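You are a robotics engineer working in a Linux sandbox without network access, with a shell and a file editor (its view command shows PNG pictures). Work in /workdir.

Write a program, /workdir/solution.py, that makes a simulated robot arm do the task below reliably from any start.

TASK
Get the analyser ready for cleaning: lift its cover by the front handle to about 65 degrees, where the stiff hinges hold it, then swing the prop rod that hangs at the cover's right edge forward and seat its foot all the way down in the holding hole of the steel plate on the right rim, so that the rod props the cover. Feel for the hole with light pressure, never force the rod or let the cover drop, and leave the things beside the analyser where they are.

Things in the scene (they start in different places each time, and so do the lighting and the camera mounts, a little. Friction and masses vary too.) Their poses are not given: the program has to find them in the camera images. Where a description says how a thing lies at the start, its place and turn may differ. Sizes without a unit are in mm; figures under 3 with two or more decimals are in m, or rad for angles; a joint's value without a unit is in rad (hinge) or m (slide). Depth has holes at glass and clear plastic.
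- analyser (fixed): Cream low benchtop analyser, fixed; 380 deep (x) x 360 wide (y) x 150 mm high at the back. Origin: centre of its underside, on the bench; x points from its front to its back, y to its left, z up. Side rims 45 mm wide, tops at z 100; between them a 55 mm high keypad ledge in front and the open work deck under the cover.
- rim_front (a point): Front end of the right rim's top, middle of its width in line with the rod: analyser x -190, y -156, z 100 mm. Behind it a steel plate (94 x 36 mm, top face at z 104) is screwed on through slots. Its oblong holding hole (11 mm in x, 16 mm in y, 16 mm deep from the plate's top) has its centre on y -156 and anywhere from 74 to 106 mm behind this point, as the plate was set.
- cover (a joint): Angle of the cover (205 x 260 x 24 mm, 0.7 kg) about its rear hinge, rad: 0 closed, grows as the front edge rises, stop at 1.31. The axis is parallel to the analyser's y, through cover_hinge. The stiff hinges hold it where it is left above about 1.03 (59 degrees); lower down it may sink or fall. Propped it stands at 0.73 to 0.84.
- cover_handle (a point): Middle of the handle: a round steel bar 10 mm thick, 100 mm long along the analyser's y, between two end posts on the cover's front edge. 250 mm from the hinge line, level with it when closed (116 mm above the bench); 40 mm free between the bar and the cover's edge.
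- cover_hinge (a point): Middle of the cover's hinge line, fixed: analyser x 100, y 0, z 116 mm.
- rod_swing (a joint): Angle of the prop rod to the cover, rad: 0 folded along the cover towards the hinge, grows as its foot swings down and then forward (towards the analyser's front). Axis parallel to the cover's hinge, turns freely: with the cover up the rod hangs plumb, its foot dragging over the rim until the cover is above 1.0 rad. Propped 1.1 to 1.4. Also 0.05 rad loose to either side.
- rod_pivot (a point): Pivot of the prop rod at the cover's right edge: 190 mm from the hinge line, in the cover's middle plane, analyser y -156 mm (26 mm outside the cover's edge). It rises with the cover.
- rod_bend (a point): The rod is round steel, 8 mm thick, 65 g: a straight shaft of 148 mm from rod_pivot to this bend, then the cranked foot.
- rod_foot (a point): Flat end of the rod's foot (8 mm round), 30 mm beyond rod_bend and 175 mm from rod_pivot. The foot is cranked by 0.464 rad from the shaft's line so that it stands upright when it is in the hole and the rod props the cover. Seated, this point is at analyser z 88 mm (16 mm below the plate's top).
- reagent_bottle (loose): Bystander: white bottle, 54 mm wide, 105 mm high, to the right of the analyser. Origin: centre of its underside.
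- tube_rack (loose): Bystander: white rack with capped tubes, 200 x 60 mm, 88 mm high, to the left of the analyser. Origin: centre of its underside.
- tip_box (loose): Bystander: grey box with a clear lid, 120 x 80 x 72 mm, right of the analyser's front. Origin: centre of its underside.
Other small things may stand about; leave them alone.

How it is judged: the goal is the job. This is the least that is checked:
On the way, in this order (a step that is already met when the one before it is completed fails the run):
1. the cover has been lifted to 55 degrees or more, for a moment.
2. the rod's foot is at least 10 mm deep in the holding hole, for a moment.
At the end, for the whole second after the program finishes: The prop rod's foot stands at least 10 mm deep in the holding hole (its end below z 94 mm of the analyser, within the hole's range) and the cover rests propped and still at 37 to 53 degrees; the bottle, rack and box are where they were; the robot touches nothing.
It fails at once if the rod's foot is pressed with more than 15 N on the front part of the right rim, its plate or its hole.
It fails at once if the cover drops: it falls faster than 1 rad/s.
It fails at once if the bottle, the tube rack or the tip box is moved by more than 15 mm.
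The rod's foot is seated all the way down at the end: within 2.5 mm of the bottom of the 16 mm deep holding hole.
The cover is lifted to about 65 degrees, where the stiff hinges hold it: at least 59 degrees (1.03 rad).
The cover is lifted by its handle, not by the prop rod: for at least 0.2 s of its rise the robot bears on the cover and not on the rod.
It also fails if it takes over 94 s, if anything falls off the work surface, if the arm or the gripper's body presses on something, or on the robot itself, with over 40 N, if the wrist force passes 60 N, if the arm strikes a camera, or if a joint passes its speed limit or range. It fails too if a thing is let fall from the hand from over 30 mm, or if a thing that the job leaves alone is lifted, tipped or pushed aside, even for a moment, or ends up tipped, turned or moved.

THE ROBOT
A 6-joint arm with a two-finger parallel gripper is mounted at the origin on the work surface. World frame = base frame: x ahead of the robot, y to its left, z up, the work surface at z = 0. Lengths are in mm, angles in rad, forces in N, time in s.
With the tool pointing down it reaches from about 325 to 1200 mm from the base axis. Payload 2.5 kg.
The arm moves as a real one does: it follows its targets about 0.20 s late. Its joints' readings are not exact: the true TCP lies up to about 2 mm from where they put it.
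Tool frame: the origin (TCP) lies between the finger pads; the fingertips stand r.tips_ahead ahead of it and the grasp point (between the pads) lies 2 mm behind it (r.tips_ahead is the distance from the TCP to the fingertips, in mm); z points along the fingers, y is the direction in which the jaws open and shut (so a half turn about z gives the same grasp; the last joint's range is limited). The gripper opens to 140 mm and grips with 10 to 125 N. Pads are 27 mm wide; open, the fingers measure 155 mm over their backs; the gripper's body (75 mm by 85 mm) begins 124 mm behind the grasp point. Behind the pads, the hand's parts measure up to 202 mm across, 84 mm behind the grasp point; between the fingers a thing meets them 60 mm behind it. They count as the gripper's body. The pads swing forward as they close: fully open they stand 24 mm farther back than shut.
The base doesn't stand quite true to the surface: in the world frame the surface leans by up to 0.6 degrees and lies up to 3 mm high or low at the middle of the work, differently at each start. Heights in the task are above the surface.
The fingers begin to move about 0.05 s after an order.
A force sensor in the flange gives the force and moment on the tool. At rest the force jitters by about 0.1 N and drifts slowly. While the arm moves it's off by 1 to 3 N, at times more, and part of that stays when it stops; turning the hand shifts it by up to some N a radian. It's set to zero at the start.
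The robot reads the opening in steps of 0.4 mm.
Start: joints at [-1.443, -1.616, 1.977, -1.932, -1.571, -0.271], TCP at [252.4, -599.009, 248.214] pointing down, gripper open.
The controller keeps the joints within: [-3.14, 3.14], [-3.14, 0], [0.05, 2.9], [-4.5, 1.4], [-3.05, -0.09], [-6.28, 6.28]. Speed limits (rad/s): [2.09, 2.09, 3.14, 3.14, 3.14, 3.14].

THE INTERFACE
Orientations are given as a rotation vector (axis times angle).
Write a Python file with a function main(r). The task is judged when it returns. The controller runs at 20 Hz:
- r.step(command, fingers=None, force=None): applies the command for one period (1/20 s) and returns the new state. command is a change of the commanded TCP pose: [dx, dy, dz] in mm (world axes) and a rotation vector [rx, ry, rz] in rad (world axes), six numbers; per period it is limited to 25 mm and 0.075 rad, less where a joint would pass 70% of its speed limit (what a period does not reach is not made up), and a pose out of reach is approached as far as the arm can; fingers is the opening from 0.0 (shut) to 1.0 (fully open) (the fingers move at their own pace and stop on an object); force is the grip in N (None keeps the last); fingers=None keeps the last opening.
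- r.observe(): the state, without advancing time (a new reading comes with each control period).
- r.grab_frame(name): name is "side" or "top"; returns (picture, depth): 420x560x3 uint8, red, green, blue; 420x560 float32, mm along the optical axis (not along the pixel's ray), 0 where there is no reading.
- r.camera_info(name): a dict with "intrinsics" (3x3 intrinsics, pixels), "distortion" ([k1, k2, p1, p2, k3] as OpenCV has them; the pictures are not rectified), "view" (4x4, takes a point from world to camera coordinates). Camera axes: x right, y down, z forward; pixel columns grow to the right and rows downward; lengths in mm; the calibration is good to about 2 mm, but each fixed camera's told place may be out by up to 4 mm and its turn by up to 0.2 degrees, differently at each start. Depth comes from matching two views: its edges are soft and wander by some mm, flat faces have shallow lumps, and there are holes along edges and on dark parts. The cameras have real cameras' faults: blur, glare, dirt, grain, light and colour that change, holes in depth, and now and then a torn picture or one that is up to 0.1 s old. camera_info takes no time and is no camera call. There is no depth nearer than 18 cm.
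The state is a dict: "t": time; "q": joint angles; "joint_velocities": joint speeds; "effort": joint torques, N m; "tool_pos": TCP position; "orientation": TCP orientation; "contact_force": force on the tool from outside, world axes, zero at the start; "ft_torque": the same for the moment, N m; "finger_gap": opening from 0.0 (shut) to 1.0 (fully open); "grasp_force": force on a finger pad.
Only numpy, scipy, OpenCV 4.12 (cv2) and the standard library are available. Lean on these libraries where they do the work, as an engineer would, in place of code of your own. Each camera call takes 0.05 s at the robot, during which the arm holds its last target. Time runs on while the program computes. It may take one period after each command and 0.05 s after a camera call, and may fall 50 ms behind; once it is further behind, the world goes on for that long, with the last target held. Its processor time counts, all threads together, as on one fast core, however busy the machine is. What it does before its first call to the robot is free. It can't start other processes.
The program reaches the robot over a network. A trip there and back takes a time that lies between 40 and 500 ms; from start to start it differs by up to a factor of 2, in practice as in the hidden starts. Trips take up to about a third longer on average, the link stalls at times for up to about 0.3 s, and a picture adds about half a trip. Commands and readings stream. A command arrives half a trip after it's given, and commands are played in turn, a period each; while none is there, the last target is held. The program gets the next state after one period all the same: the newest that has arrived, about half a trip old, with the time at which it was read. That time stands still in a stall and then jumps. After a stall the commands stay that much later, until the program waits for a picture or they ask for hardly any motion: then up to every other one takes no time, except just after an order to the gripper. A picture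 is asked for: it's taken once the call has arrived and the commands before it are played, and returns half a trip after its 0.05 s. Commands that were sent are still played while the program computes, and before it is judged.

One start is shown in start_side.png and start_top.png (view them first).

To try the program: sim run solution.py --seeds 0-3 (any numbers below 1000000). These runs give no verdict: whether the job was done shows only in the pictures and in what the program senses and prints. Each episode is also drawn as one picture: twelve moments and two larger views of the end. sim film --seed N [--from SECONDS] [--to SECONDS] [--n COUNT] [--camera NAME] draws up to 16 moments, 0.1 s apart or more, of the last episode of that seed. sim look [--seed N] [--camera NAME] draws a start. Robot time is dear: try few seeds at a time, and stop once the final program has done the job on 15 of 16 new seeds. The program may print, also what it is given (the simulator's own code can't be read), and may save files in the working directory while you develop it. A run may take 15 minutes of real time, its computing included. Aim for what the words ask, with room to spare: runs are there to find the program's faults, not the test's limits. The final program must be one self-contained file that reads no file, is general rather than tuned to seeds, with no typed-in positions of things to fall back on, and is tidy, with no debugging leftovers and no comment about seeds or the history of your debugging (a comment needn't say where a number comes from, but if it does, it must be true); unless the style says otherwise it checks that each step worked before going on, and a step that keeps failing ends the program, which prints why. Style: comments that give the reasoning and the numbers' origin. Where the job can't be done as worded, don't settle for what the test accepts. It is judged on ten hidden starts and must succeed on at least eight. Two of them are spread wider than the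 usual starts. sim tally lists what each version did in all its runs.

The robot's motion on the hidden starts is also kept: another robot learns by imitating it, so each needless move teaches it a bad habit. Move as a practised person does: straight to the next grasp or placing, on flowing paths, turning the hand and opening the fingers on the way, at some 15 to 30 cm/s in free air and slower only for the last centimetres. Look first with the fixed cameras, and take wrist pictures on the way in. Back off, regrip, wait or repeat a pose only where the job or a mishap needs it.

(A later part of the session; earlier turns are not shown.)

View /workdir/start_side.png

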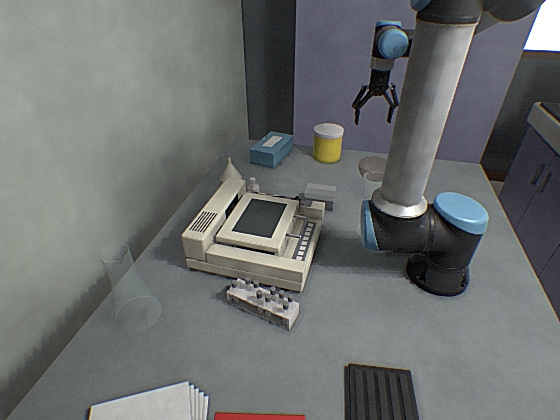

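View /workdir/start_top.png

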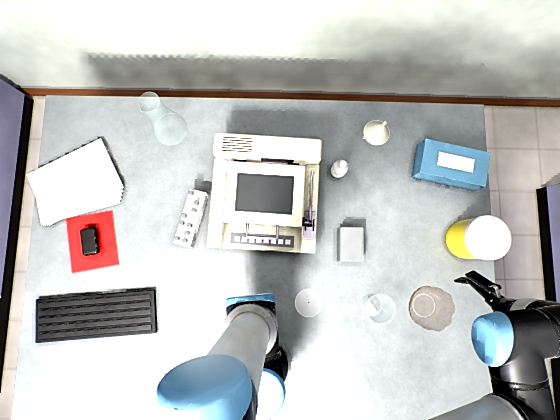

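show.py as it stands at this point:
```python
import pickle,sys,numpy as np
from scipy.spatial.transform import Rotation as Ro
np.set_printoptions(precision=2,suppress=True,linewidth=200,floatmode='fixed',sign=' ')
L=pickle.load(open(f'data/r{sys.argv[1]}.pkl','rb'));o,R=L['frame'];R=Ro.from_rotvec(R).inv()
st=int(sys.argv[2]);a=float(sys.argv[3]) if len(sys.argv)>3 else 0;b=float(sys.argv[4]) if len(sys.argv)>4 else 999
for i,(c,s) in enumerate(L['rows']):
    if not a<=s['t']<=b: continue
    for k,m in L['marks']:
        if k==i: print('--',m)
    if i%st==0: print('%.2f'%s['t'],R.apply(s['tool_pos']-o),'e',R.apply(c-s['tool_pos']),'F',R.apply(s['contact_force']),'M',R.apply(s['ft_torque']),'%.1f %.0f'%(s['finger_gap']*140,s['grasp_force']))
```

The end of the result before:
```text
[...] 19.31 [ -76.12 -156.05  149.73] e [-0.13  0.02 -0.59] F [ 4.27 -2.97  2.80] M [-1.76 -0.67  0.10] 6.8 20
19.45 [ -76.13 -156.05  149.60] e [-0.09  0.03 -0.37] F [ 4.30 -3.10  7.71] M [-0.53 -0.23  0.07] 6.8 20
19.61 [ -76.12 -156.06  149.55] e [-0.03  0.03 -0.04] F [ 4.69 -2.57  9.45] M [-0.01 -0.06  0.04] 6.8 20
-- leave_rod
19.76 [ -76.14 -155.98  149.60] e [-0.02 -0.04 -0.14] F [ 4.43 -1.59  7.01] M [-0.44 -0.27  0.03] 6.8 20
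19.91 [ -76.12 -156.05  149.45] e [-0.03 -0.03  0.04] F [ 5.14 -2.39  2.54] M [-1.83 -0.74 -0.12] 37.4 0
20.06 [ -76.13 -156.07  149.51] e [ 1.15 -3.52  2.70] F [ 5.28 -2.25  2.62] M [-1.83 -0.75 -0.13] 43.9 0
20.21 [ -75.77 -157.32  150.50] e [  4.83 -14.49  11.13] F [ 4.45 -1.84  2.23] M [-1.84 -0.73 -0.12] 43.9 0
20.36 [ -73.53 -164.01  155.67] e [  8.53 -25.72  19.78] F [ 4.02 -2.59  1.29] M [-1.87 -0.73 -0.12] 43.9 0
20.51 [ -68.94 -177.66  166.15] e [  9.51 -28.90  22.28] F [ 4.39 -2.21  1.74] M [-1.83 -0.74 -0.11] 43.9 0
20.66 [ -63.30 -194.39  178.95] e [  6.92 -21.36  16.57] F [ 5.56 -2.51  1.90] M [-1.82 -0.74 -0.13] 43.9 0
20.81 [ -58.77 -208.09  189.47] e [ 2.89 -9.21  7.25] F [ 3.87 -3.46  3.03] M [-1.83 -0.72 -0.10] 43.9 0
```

View /workdir/pics/film_10_1.png

```bash
cd /workdir; python3 show.py 1 2 4 9.5; python3 show.py 1 2 11.5 14
```

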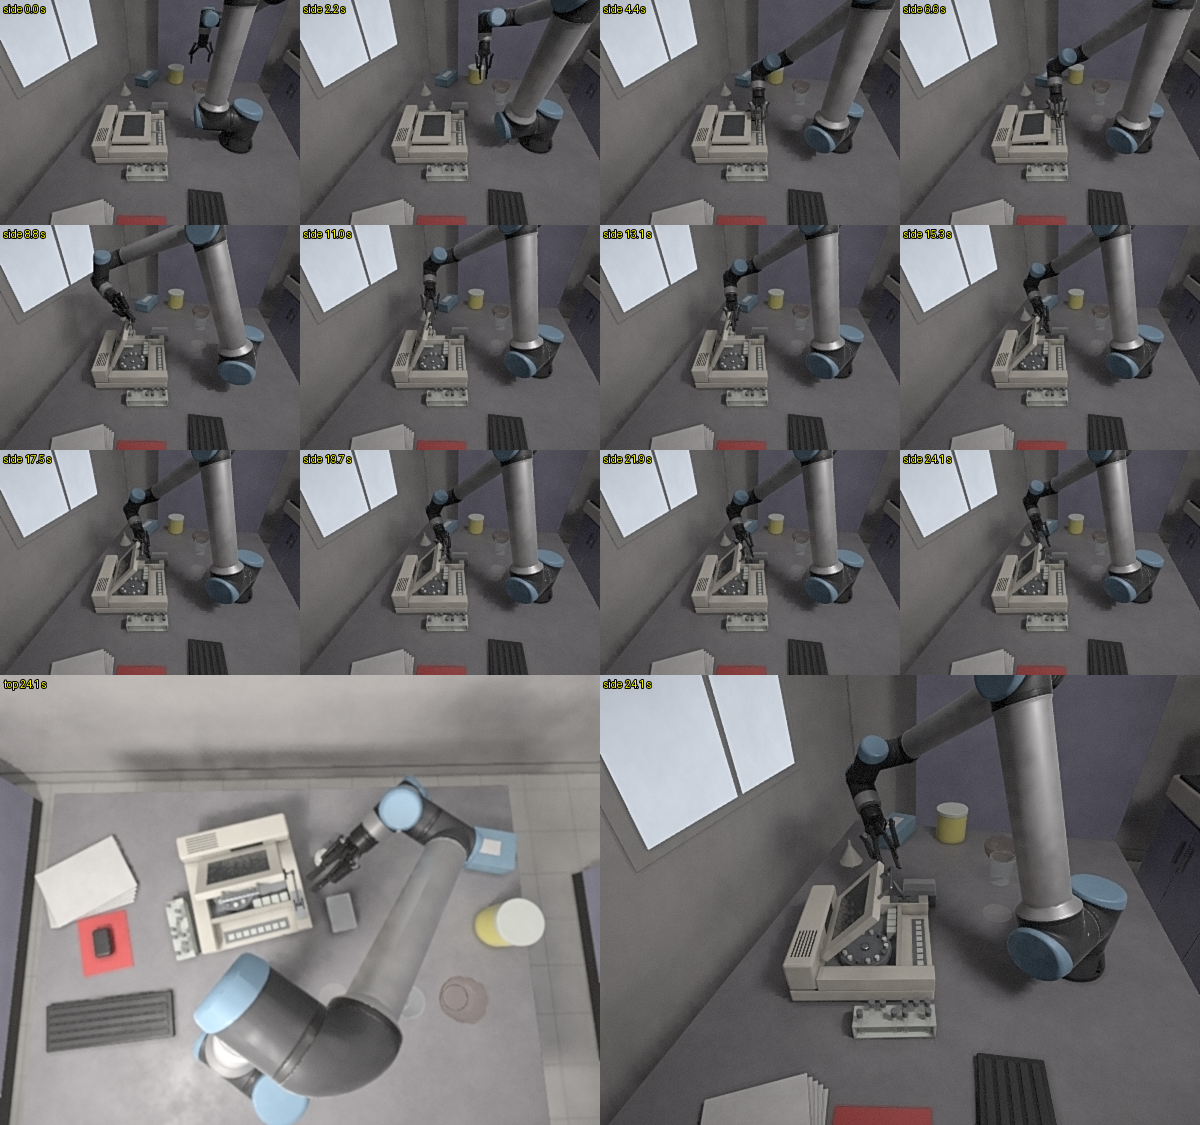

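```text
4.04 [-150.19    3.88  114.90] e [ 0.18  2.26 -4.08] F [-0.56  0.17 -5.14] M [-1.82 -0.03 -0.00] 33.8 0
4.13 [-150.13    5.24  112.51] e [ 0.12  0.89 -1.70] F [-0.08 -0.83 -5.04] M [-1.82 -0.05  0.00] 33.8 0
4.23 [-150.09    5.84  111.43] e [ 0.01  0.30 -0.61] F [-0.30 -1.30 -4.81] M [-1.81 -0.04  0.01] 33.8 0
4.34 [-150.03    6.04  111.03] e [-0.05  0.10 -0.22] F [-0.59 -0.76 -4.72] M [-1.81 -0.03 -0.00] 33.8 0
4.44 [-150.04    6.10  110.91] e [-0.03  0.04 -0.10] F [-0.73 -0.86 -4.73] M [-1.81 -0.05  0.00] 19.4 0
4.54 [-150.06    6.13  110.85] e [-0.02  0.01 -0.04] F [-0.87 -0.81 -4.96] M [-1.80 -0.03 -0.01] 17.3 0
4.63 [-149.70    6.05  110.92] e [-0.18  0.09 -0.10] F [10.42  2.38 -9.28] M [-2.28 -2.29 -2.59] 15.5 5
4.72 [-149.27    6.00  111.02] e [ 0.05  0.13 -0.21] F [ 18.70   4.22 -10.12] M [-2.13 -4.20 -4.77] 14.0 10
4.83 [-148.88    5.96  111.14] e [ 0.40  0.18 -0.33] F [18.72  5.99 -9.36] M [-1.69 -4.20 -4.74] 13.0 10
4.94 [-148.53    5.95  111.15] e [ 0.36  0.19 -0.33] F [19.00  5.71 -9.37] M [-1.70 -4.20 -4.75] 12.6 10
5.03 [-148.05    5.94  111.15] e [ 0.25  0.19 -0.34] F [18.72  5.51 -9.25] M [-1.72 -4.19 -4.73] 11.5 10
5.13 [-147.53    5.95  111.15] e [ 0.27  0.18 -0.34] F [19.14  5.79 -9.05] M [-1.70 -4.18 -4.72] 10.4 10
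5.23 [-147.10    5.95  111.14] e [ 0.33  0.18 -0.33] F [18.51  6.24 -8.80] M [-1.67 -4.05 -4.56] 9.7 10
5.33 [-146.96    5.98  111.09] e [ 0.41  0.16 -0.28] F [11.21  3.53 -5.12] M [-1.26 -2.55 -2.79] 9.7 10
5.43 [-146.80    5.97  111.01] e [ 0.22  0.17 -0.20] F [ 5.87  0.56 -4.97] M [-1.80 -1.36 -1.42] 9.7 10
5.54 [-146.71    6.01  110.91] e [ 0.07  0.12 -0.09] F [ 0.62 -1.58 -2.10] M [-1.62 -0.19 -0.05] 9.7 10
5.63 [-146.62    5.95  110.94] e [-0.08  0.19 -0.12] F [-3.26 -3.04  1.09] M [-1.14  0.65  0.93] 8.6 33
5.73 [-146.65    5.97  110.92] e [-0.11  0.16 -0.11] F [-3.57 -3.49  1.06] M [-1.21  0.62  0.89] 8.6 33
-- lift_cover
5.83 [-146.66    5.98  110.92] e [-0.14  0.16 -0.02] F [-3.25 -3.46  0.79] M [-1.25  0.55  0.80] 8.6 33
5.94 [-146.66    5.95  110.93] e [-0.16  0.18  0.64] F [-2.74 -3.28  0.40] M [-1.35  0.41  0.65] 8.6 33
6.03 [-146.66    5.91  110.95] e [-0.19  0.23  3.09] F [-2.10 -3.53 -0.77] M [-1.66  0.26  0.47] 8.6 33
6.14 [-146.76    5.98  111.08] e [-0.07  0.15  8.07] F [ 0.81 -2.25 -9.33] M [-3.52 -0.41 -0.30] 8.6 32
6.23 [-146.82    6.03  111.93] e [  0.23   0.11  15.34] F [ 1.15 -2.33 -9.76] M [-3.64 -0.47 -0.36] 8.6 32
6.33 [-146.85    6.04  114.20] e [  1.02   0.10  24.08] F [  1.01  -2.68 -10.74] M [-3.68 -0.52 -0.36] 8.6 32
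6.43 [-146.81    6.03  119.40] e [  2.51   0.11  32.09] F [  1.77  -2.34 -10.53] M [-3.70 -0.45 -0.18] 8.6 32
6.54 [-146.55    6.06  127.74] e [  4.79   0.08  38.06] F [ -0.24  -2.05 -10.76] M [-3.64 -0.24  0.21] 8.6 32
6.62 [-146.09    6.08  135.29] e [  7.65   0.06  44.87] F [ -2.33  -2.28 -10.79] M [-3.59  0.02  0.61] 8.6 32
6.73 [-144.58    6.11  149.42] e [ 10.30   0.02  44.89] F [-6.20 -3.62 -9.00] M [-3.34  0.57  1.41] 8.6 32
6.83 [-142.40    6.14  162.93] e [13.12 -0.01 45.25] F [ -8.30  -1.08 -10.52] M [-3.03  0.95  1.96] 8.6 32
6.94 [-139.03    6.17  178.10] e [15.61 -0.03 43.63] F [-9.46 -0.40 -7.28] M [-2.69  1.10  2.27] 8.6 32
7.04 [-135.04    6.21  192.18] e [18.20 -0.07 42.76] F [-9.42 -0.35 -7.89] M [-2.35  1.12  2.39] 8.6 32
7.14 [-130.19    6.23  206.10] e [20.74 -0.09 41.63] F [-11.01   1.05  -6.22] M [-2.01  1.18  2.49] 8.6 32
7.22 [-126.03    6.24  216.34] e [24.69 -0.11 43.74] F [-10.99   0.83  -6.40] M [-1.76  1.20  2.53] 8.6 32
7.34 [-118.05    6.29  233.04] e [25.55 -0.15 38.89] F [-12.85   1.23  -4.38] M [-1.29  1.24  2.56] 8.6 32
7.44 [-110.80    6.30  245.97] e [27.80 -0.16 37.31] F [-13.03   2.87  -3.35] M [-0.94  1.26  2.51] 8.6 32
7.53 [-103.48    6.31  257.43] e [30.66 -0.17 36.61] F [-13.12   2.38  -3.43] M [-0.64  1.28  2.46] 8.6 32
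7.63 [-94.81   6.34 269.49] e [32.82 -0.20 34.65] F [-12.66   2.70  -1.85] M [-0.35  1.22  2.30] 8.6 32
7.74 [-84.59   6.34 281.95] e [33.97 -0.20 31.68] F [-13.13   2.82   0.81] M [-0.08  1.17  2.09] 8.6 32
7.83 [-75.32   6.33 291.98] e [36.09 -0.19 30.09] F [-13.58   5.31   0.57] M [ 0.19  1.18  1.94] 8.6 32
7.94 [-63.70   6.36 303.14] e [34.78 -0.22 25.77] F [-11.48   4.03   2.24] M [ 0.44  1.14  1.74] 8.6 32
8.04 [-52.53   6.35 312.66] e [31.91 -0.22 21.30] F [-12.84   5.35   1.13] M [ 0.58  1.07  1.49] 8.6 32
8.13 [-42.42   6.37 320.35] e [27.58 -0.23 16.94] F [-10.45   5.31   2.05] M [ 0.66  1.00  1.31] 8.6 32
8.23 [-32.29   6.39 327.30] e [20.69 -0.25 11.88] F [-10.67   6.21   1.10] M [ 0.63  0.79  0.98] 8.6 32
8.33 [-23.94   6.41 332.60] e [13.55 -0.27  7.42] F [-9.54  4.37  1.80] M [ 0.51  0.61  0.86] 8.6 32
8.43 [-17.76   6.40 336.17] e [ 7.46 -0.27  4.13] F [-8.67  4.57  0.10] M [ 0.25  0.31  0.69] 8.6 32
8.54 [-13.64   6.41 338.49] e [ 3.31 -0.27  1.86] F [-7.89  4.43 -1.61] M [-0.32 -0.22  0.39] 8.6 32
8.64 [-11.76   6.40 339.53] e [ 1.41 -0.26  0.85] F [-7.02  4.39 -3.64] M [-0.93 -0.83  0.05] 8.6 32
8.73 [-10.98   6.41 339.94] e [ 0.64 -0.27  0.44] F [-5.69  4.17 -5.72] M [-1.36 -1.27 -0.16] 8.6 32
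8.82 [-10.68   6.42 340.15] e [ 0.34 -0.28  0.22] F [-5.53  4.36 -6.50] M [-1.64 -1.54 -0.30] 8.6 32
8.94 [-10.53   6.40 340.24] e [ 0.19 -0.27  0.13] F [-5.43  4.43 -6.98] M [-1.78 -1.68 -0.39] 8.6 32
9.04 [-10.47   6.38 340.26] e [ 0.13 -0.24  0.11] F [-2.36 -0.80 -4.85] M [-1.79 -1.49 -0.02] 14.8 0
-- reach_rod
9.14 [-10.37   6.18 340.37] e [ 0.07 -0.05  0.02] F [-2.24 -0.92 -4.43] M [-1.79 -1.48  0.00] 33.8 0
9.24 [-10.36   6.14 340.36] e [ 1.33 -0.35  0.62] F [-2.45 -0.86 -4.51] M [-1.78 -1.47  0.01] 33.8 0
9.34 [-10.32   6.13 340.39] e [ 5.88 -1.71  2.73] F [-2.57 -1.04 -4.49] M [-1.79 -1.48  0.01] 43.9 0
9.43 [ -9.98   6.04 340.56] e [14.48 -5.83  6.66] F [-2.50 -1.03 -4.66] M [-1.80 -1.48  0.03] 43.9 0
-- look_at_open_analyser
-- grasp_rod
11.81 [  22.64 -156.63  171.83] e [ 0.01  0.14 -0.14] F [-0.59 -1.24 -4.97] M [-1.81 -0.04 -0.01] 43.9 0
11.92 [  22.63 -156.51  171.74] e [ 0.02  0.02 -0.05] F [-0.68 -1.29 -4.82] M [-1.83 -0.05 -0.00] 40.0 0
12.02 [  22.64 -156.49  171.71] e [ 0.01  0.00 -0.02] F [-0.39 -1.61 -4.70] M [-1.82 -0.04 -0.01] 18.0 0
12.11 [  22.65 -156.49  171.72] e [-0.00  0.00 -0.03] F [-2.83 -2.07 -4.11] M [-1.70  0.61  0.80] 13.3 2
12.20 [  22.65 -156.51  171.71] e [ 0.00  0.02 -0.02] F [-0.54 -1.29 -4.90] M [-1.80 -0.03  0.03] 10.1 0
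-- swing_rod
12.31 [  22.50 -156.46  171.73] e [ 0.13 -0.03 -0.04] F [-4.78 -1.43 -2.32] M [-1.26  0.42  1.12] 7.2 20
12.41 [  22.45 -156.46  171.71] e [-0.30 -0.03 -0.01] F [-4.90 -1.62 -2.31] M [-1.31  0.40  1.10] 7.2 20
12.51 [  22.43 -156.46  171.70] e [-2.03 -0.03  0.01] F [-4.78 -1.54 -2.19] M [-1.33  0.42  1.11] 7.2 20
12.62 [  22.08 -156.43  171.67] e [-5.14 -0.06  0.11] F [-4.78 -1.25 -1.90] M [-1.33  0.43  1.15] 7.2 20
12.72 [  21.08 -156.43  171.67] e [-9.39 -0.04  0.23] F [-5.29 -1.33 -2.07] M [-1.41  0.40  1.08] 7.2 20
12.82 [  18.82 -156.45  171.71] e [-13.83   0.01   0.36] F [-3.94 -1.14 -2.99] M [-1.45  0.34  1.06] 7.2 20
12.91 [  15.39 -156.42  171.77] e [-17.87   0.00   0.43] F [-3.20 -1.43 -2.32] M [-1.22  0.26  0.99] 7.2 19
13.01 [  10.26 -156.41  171.98] e [-20.82   0.04   0.29] F [-3.67 -2.48  2.72] M [-0.25  0.19  0.78] 7.2 19
13.10 [   4.54 -156.39  172.24] e [-23.76   0.06  -0.00] F [-3.01 -0.15  2.25] M [-0.09  0.07  0.59] 7.2 19
13.21 [  -3.34 -156.37  172.34] e [-25.10   0.09  -0.27] F [-2.04 -0.74  2.80] M [-0.30 -0.02  0.52] 7.2 19
13.30 [ -10.69 -156.35  172.33] e [-27.48   0.12  -0.64] F [-1.68 -0.19  1.02] M [-0.45 -0.11  0.48] 7.2 19
13.41 [ -20.03 -156.27  172.22] e [-28.39   0.11  -1.18] F [-2.59 -1.40 -0.39] M [-0.62 -0.21  0.44] 7.2 19
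13.51 [ -29.25 -156.19  171.97] e [-29.91   0.09  -1.99] F [-2.12 -0.93  0.01] M [-0.76 -0.29  0.43] 7.2 19
13.62 [ -39.90 -156.16  171.43] e [-29.15   0.12  -2.98] F [-2.85 -1.23 -1.60] M [-0.88 -0.40  0.40] 7.2 19
13.72 [ -50.18 -156.15  170.66] e [-26.35   0.14  -4.03] F [-2.76 -1.01 -2.39] M [-1.01 -0.47  0.38] 7.2 19
13.82 [ -60.30 -156.07  169.45] e [-20.60   0.07  -4.54] F [-1.36 -2.36 -3.02] M [-1.17 -0.55  0.42] 7.2 19
13.92 [ -69.11 -156.01  167.94] e [-13.42   0.02  -4.02] F [-2.75 -1.05 -2.98] M [-1.28 -0.61  0.43] 7.2 19
```

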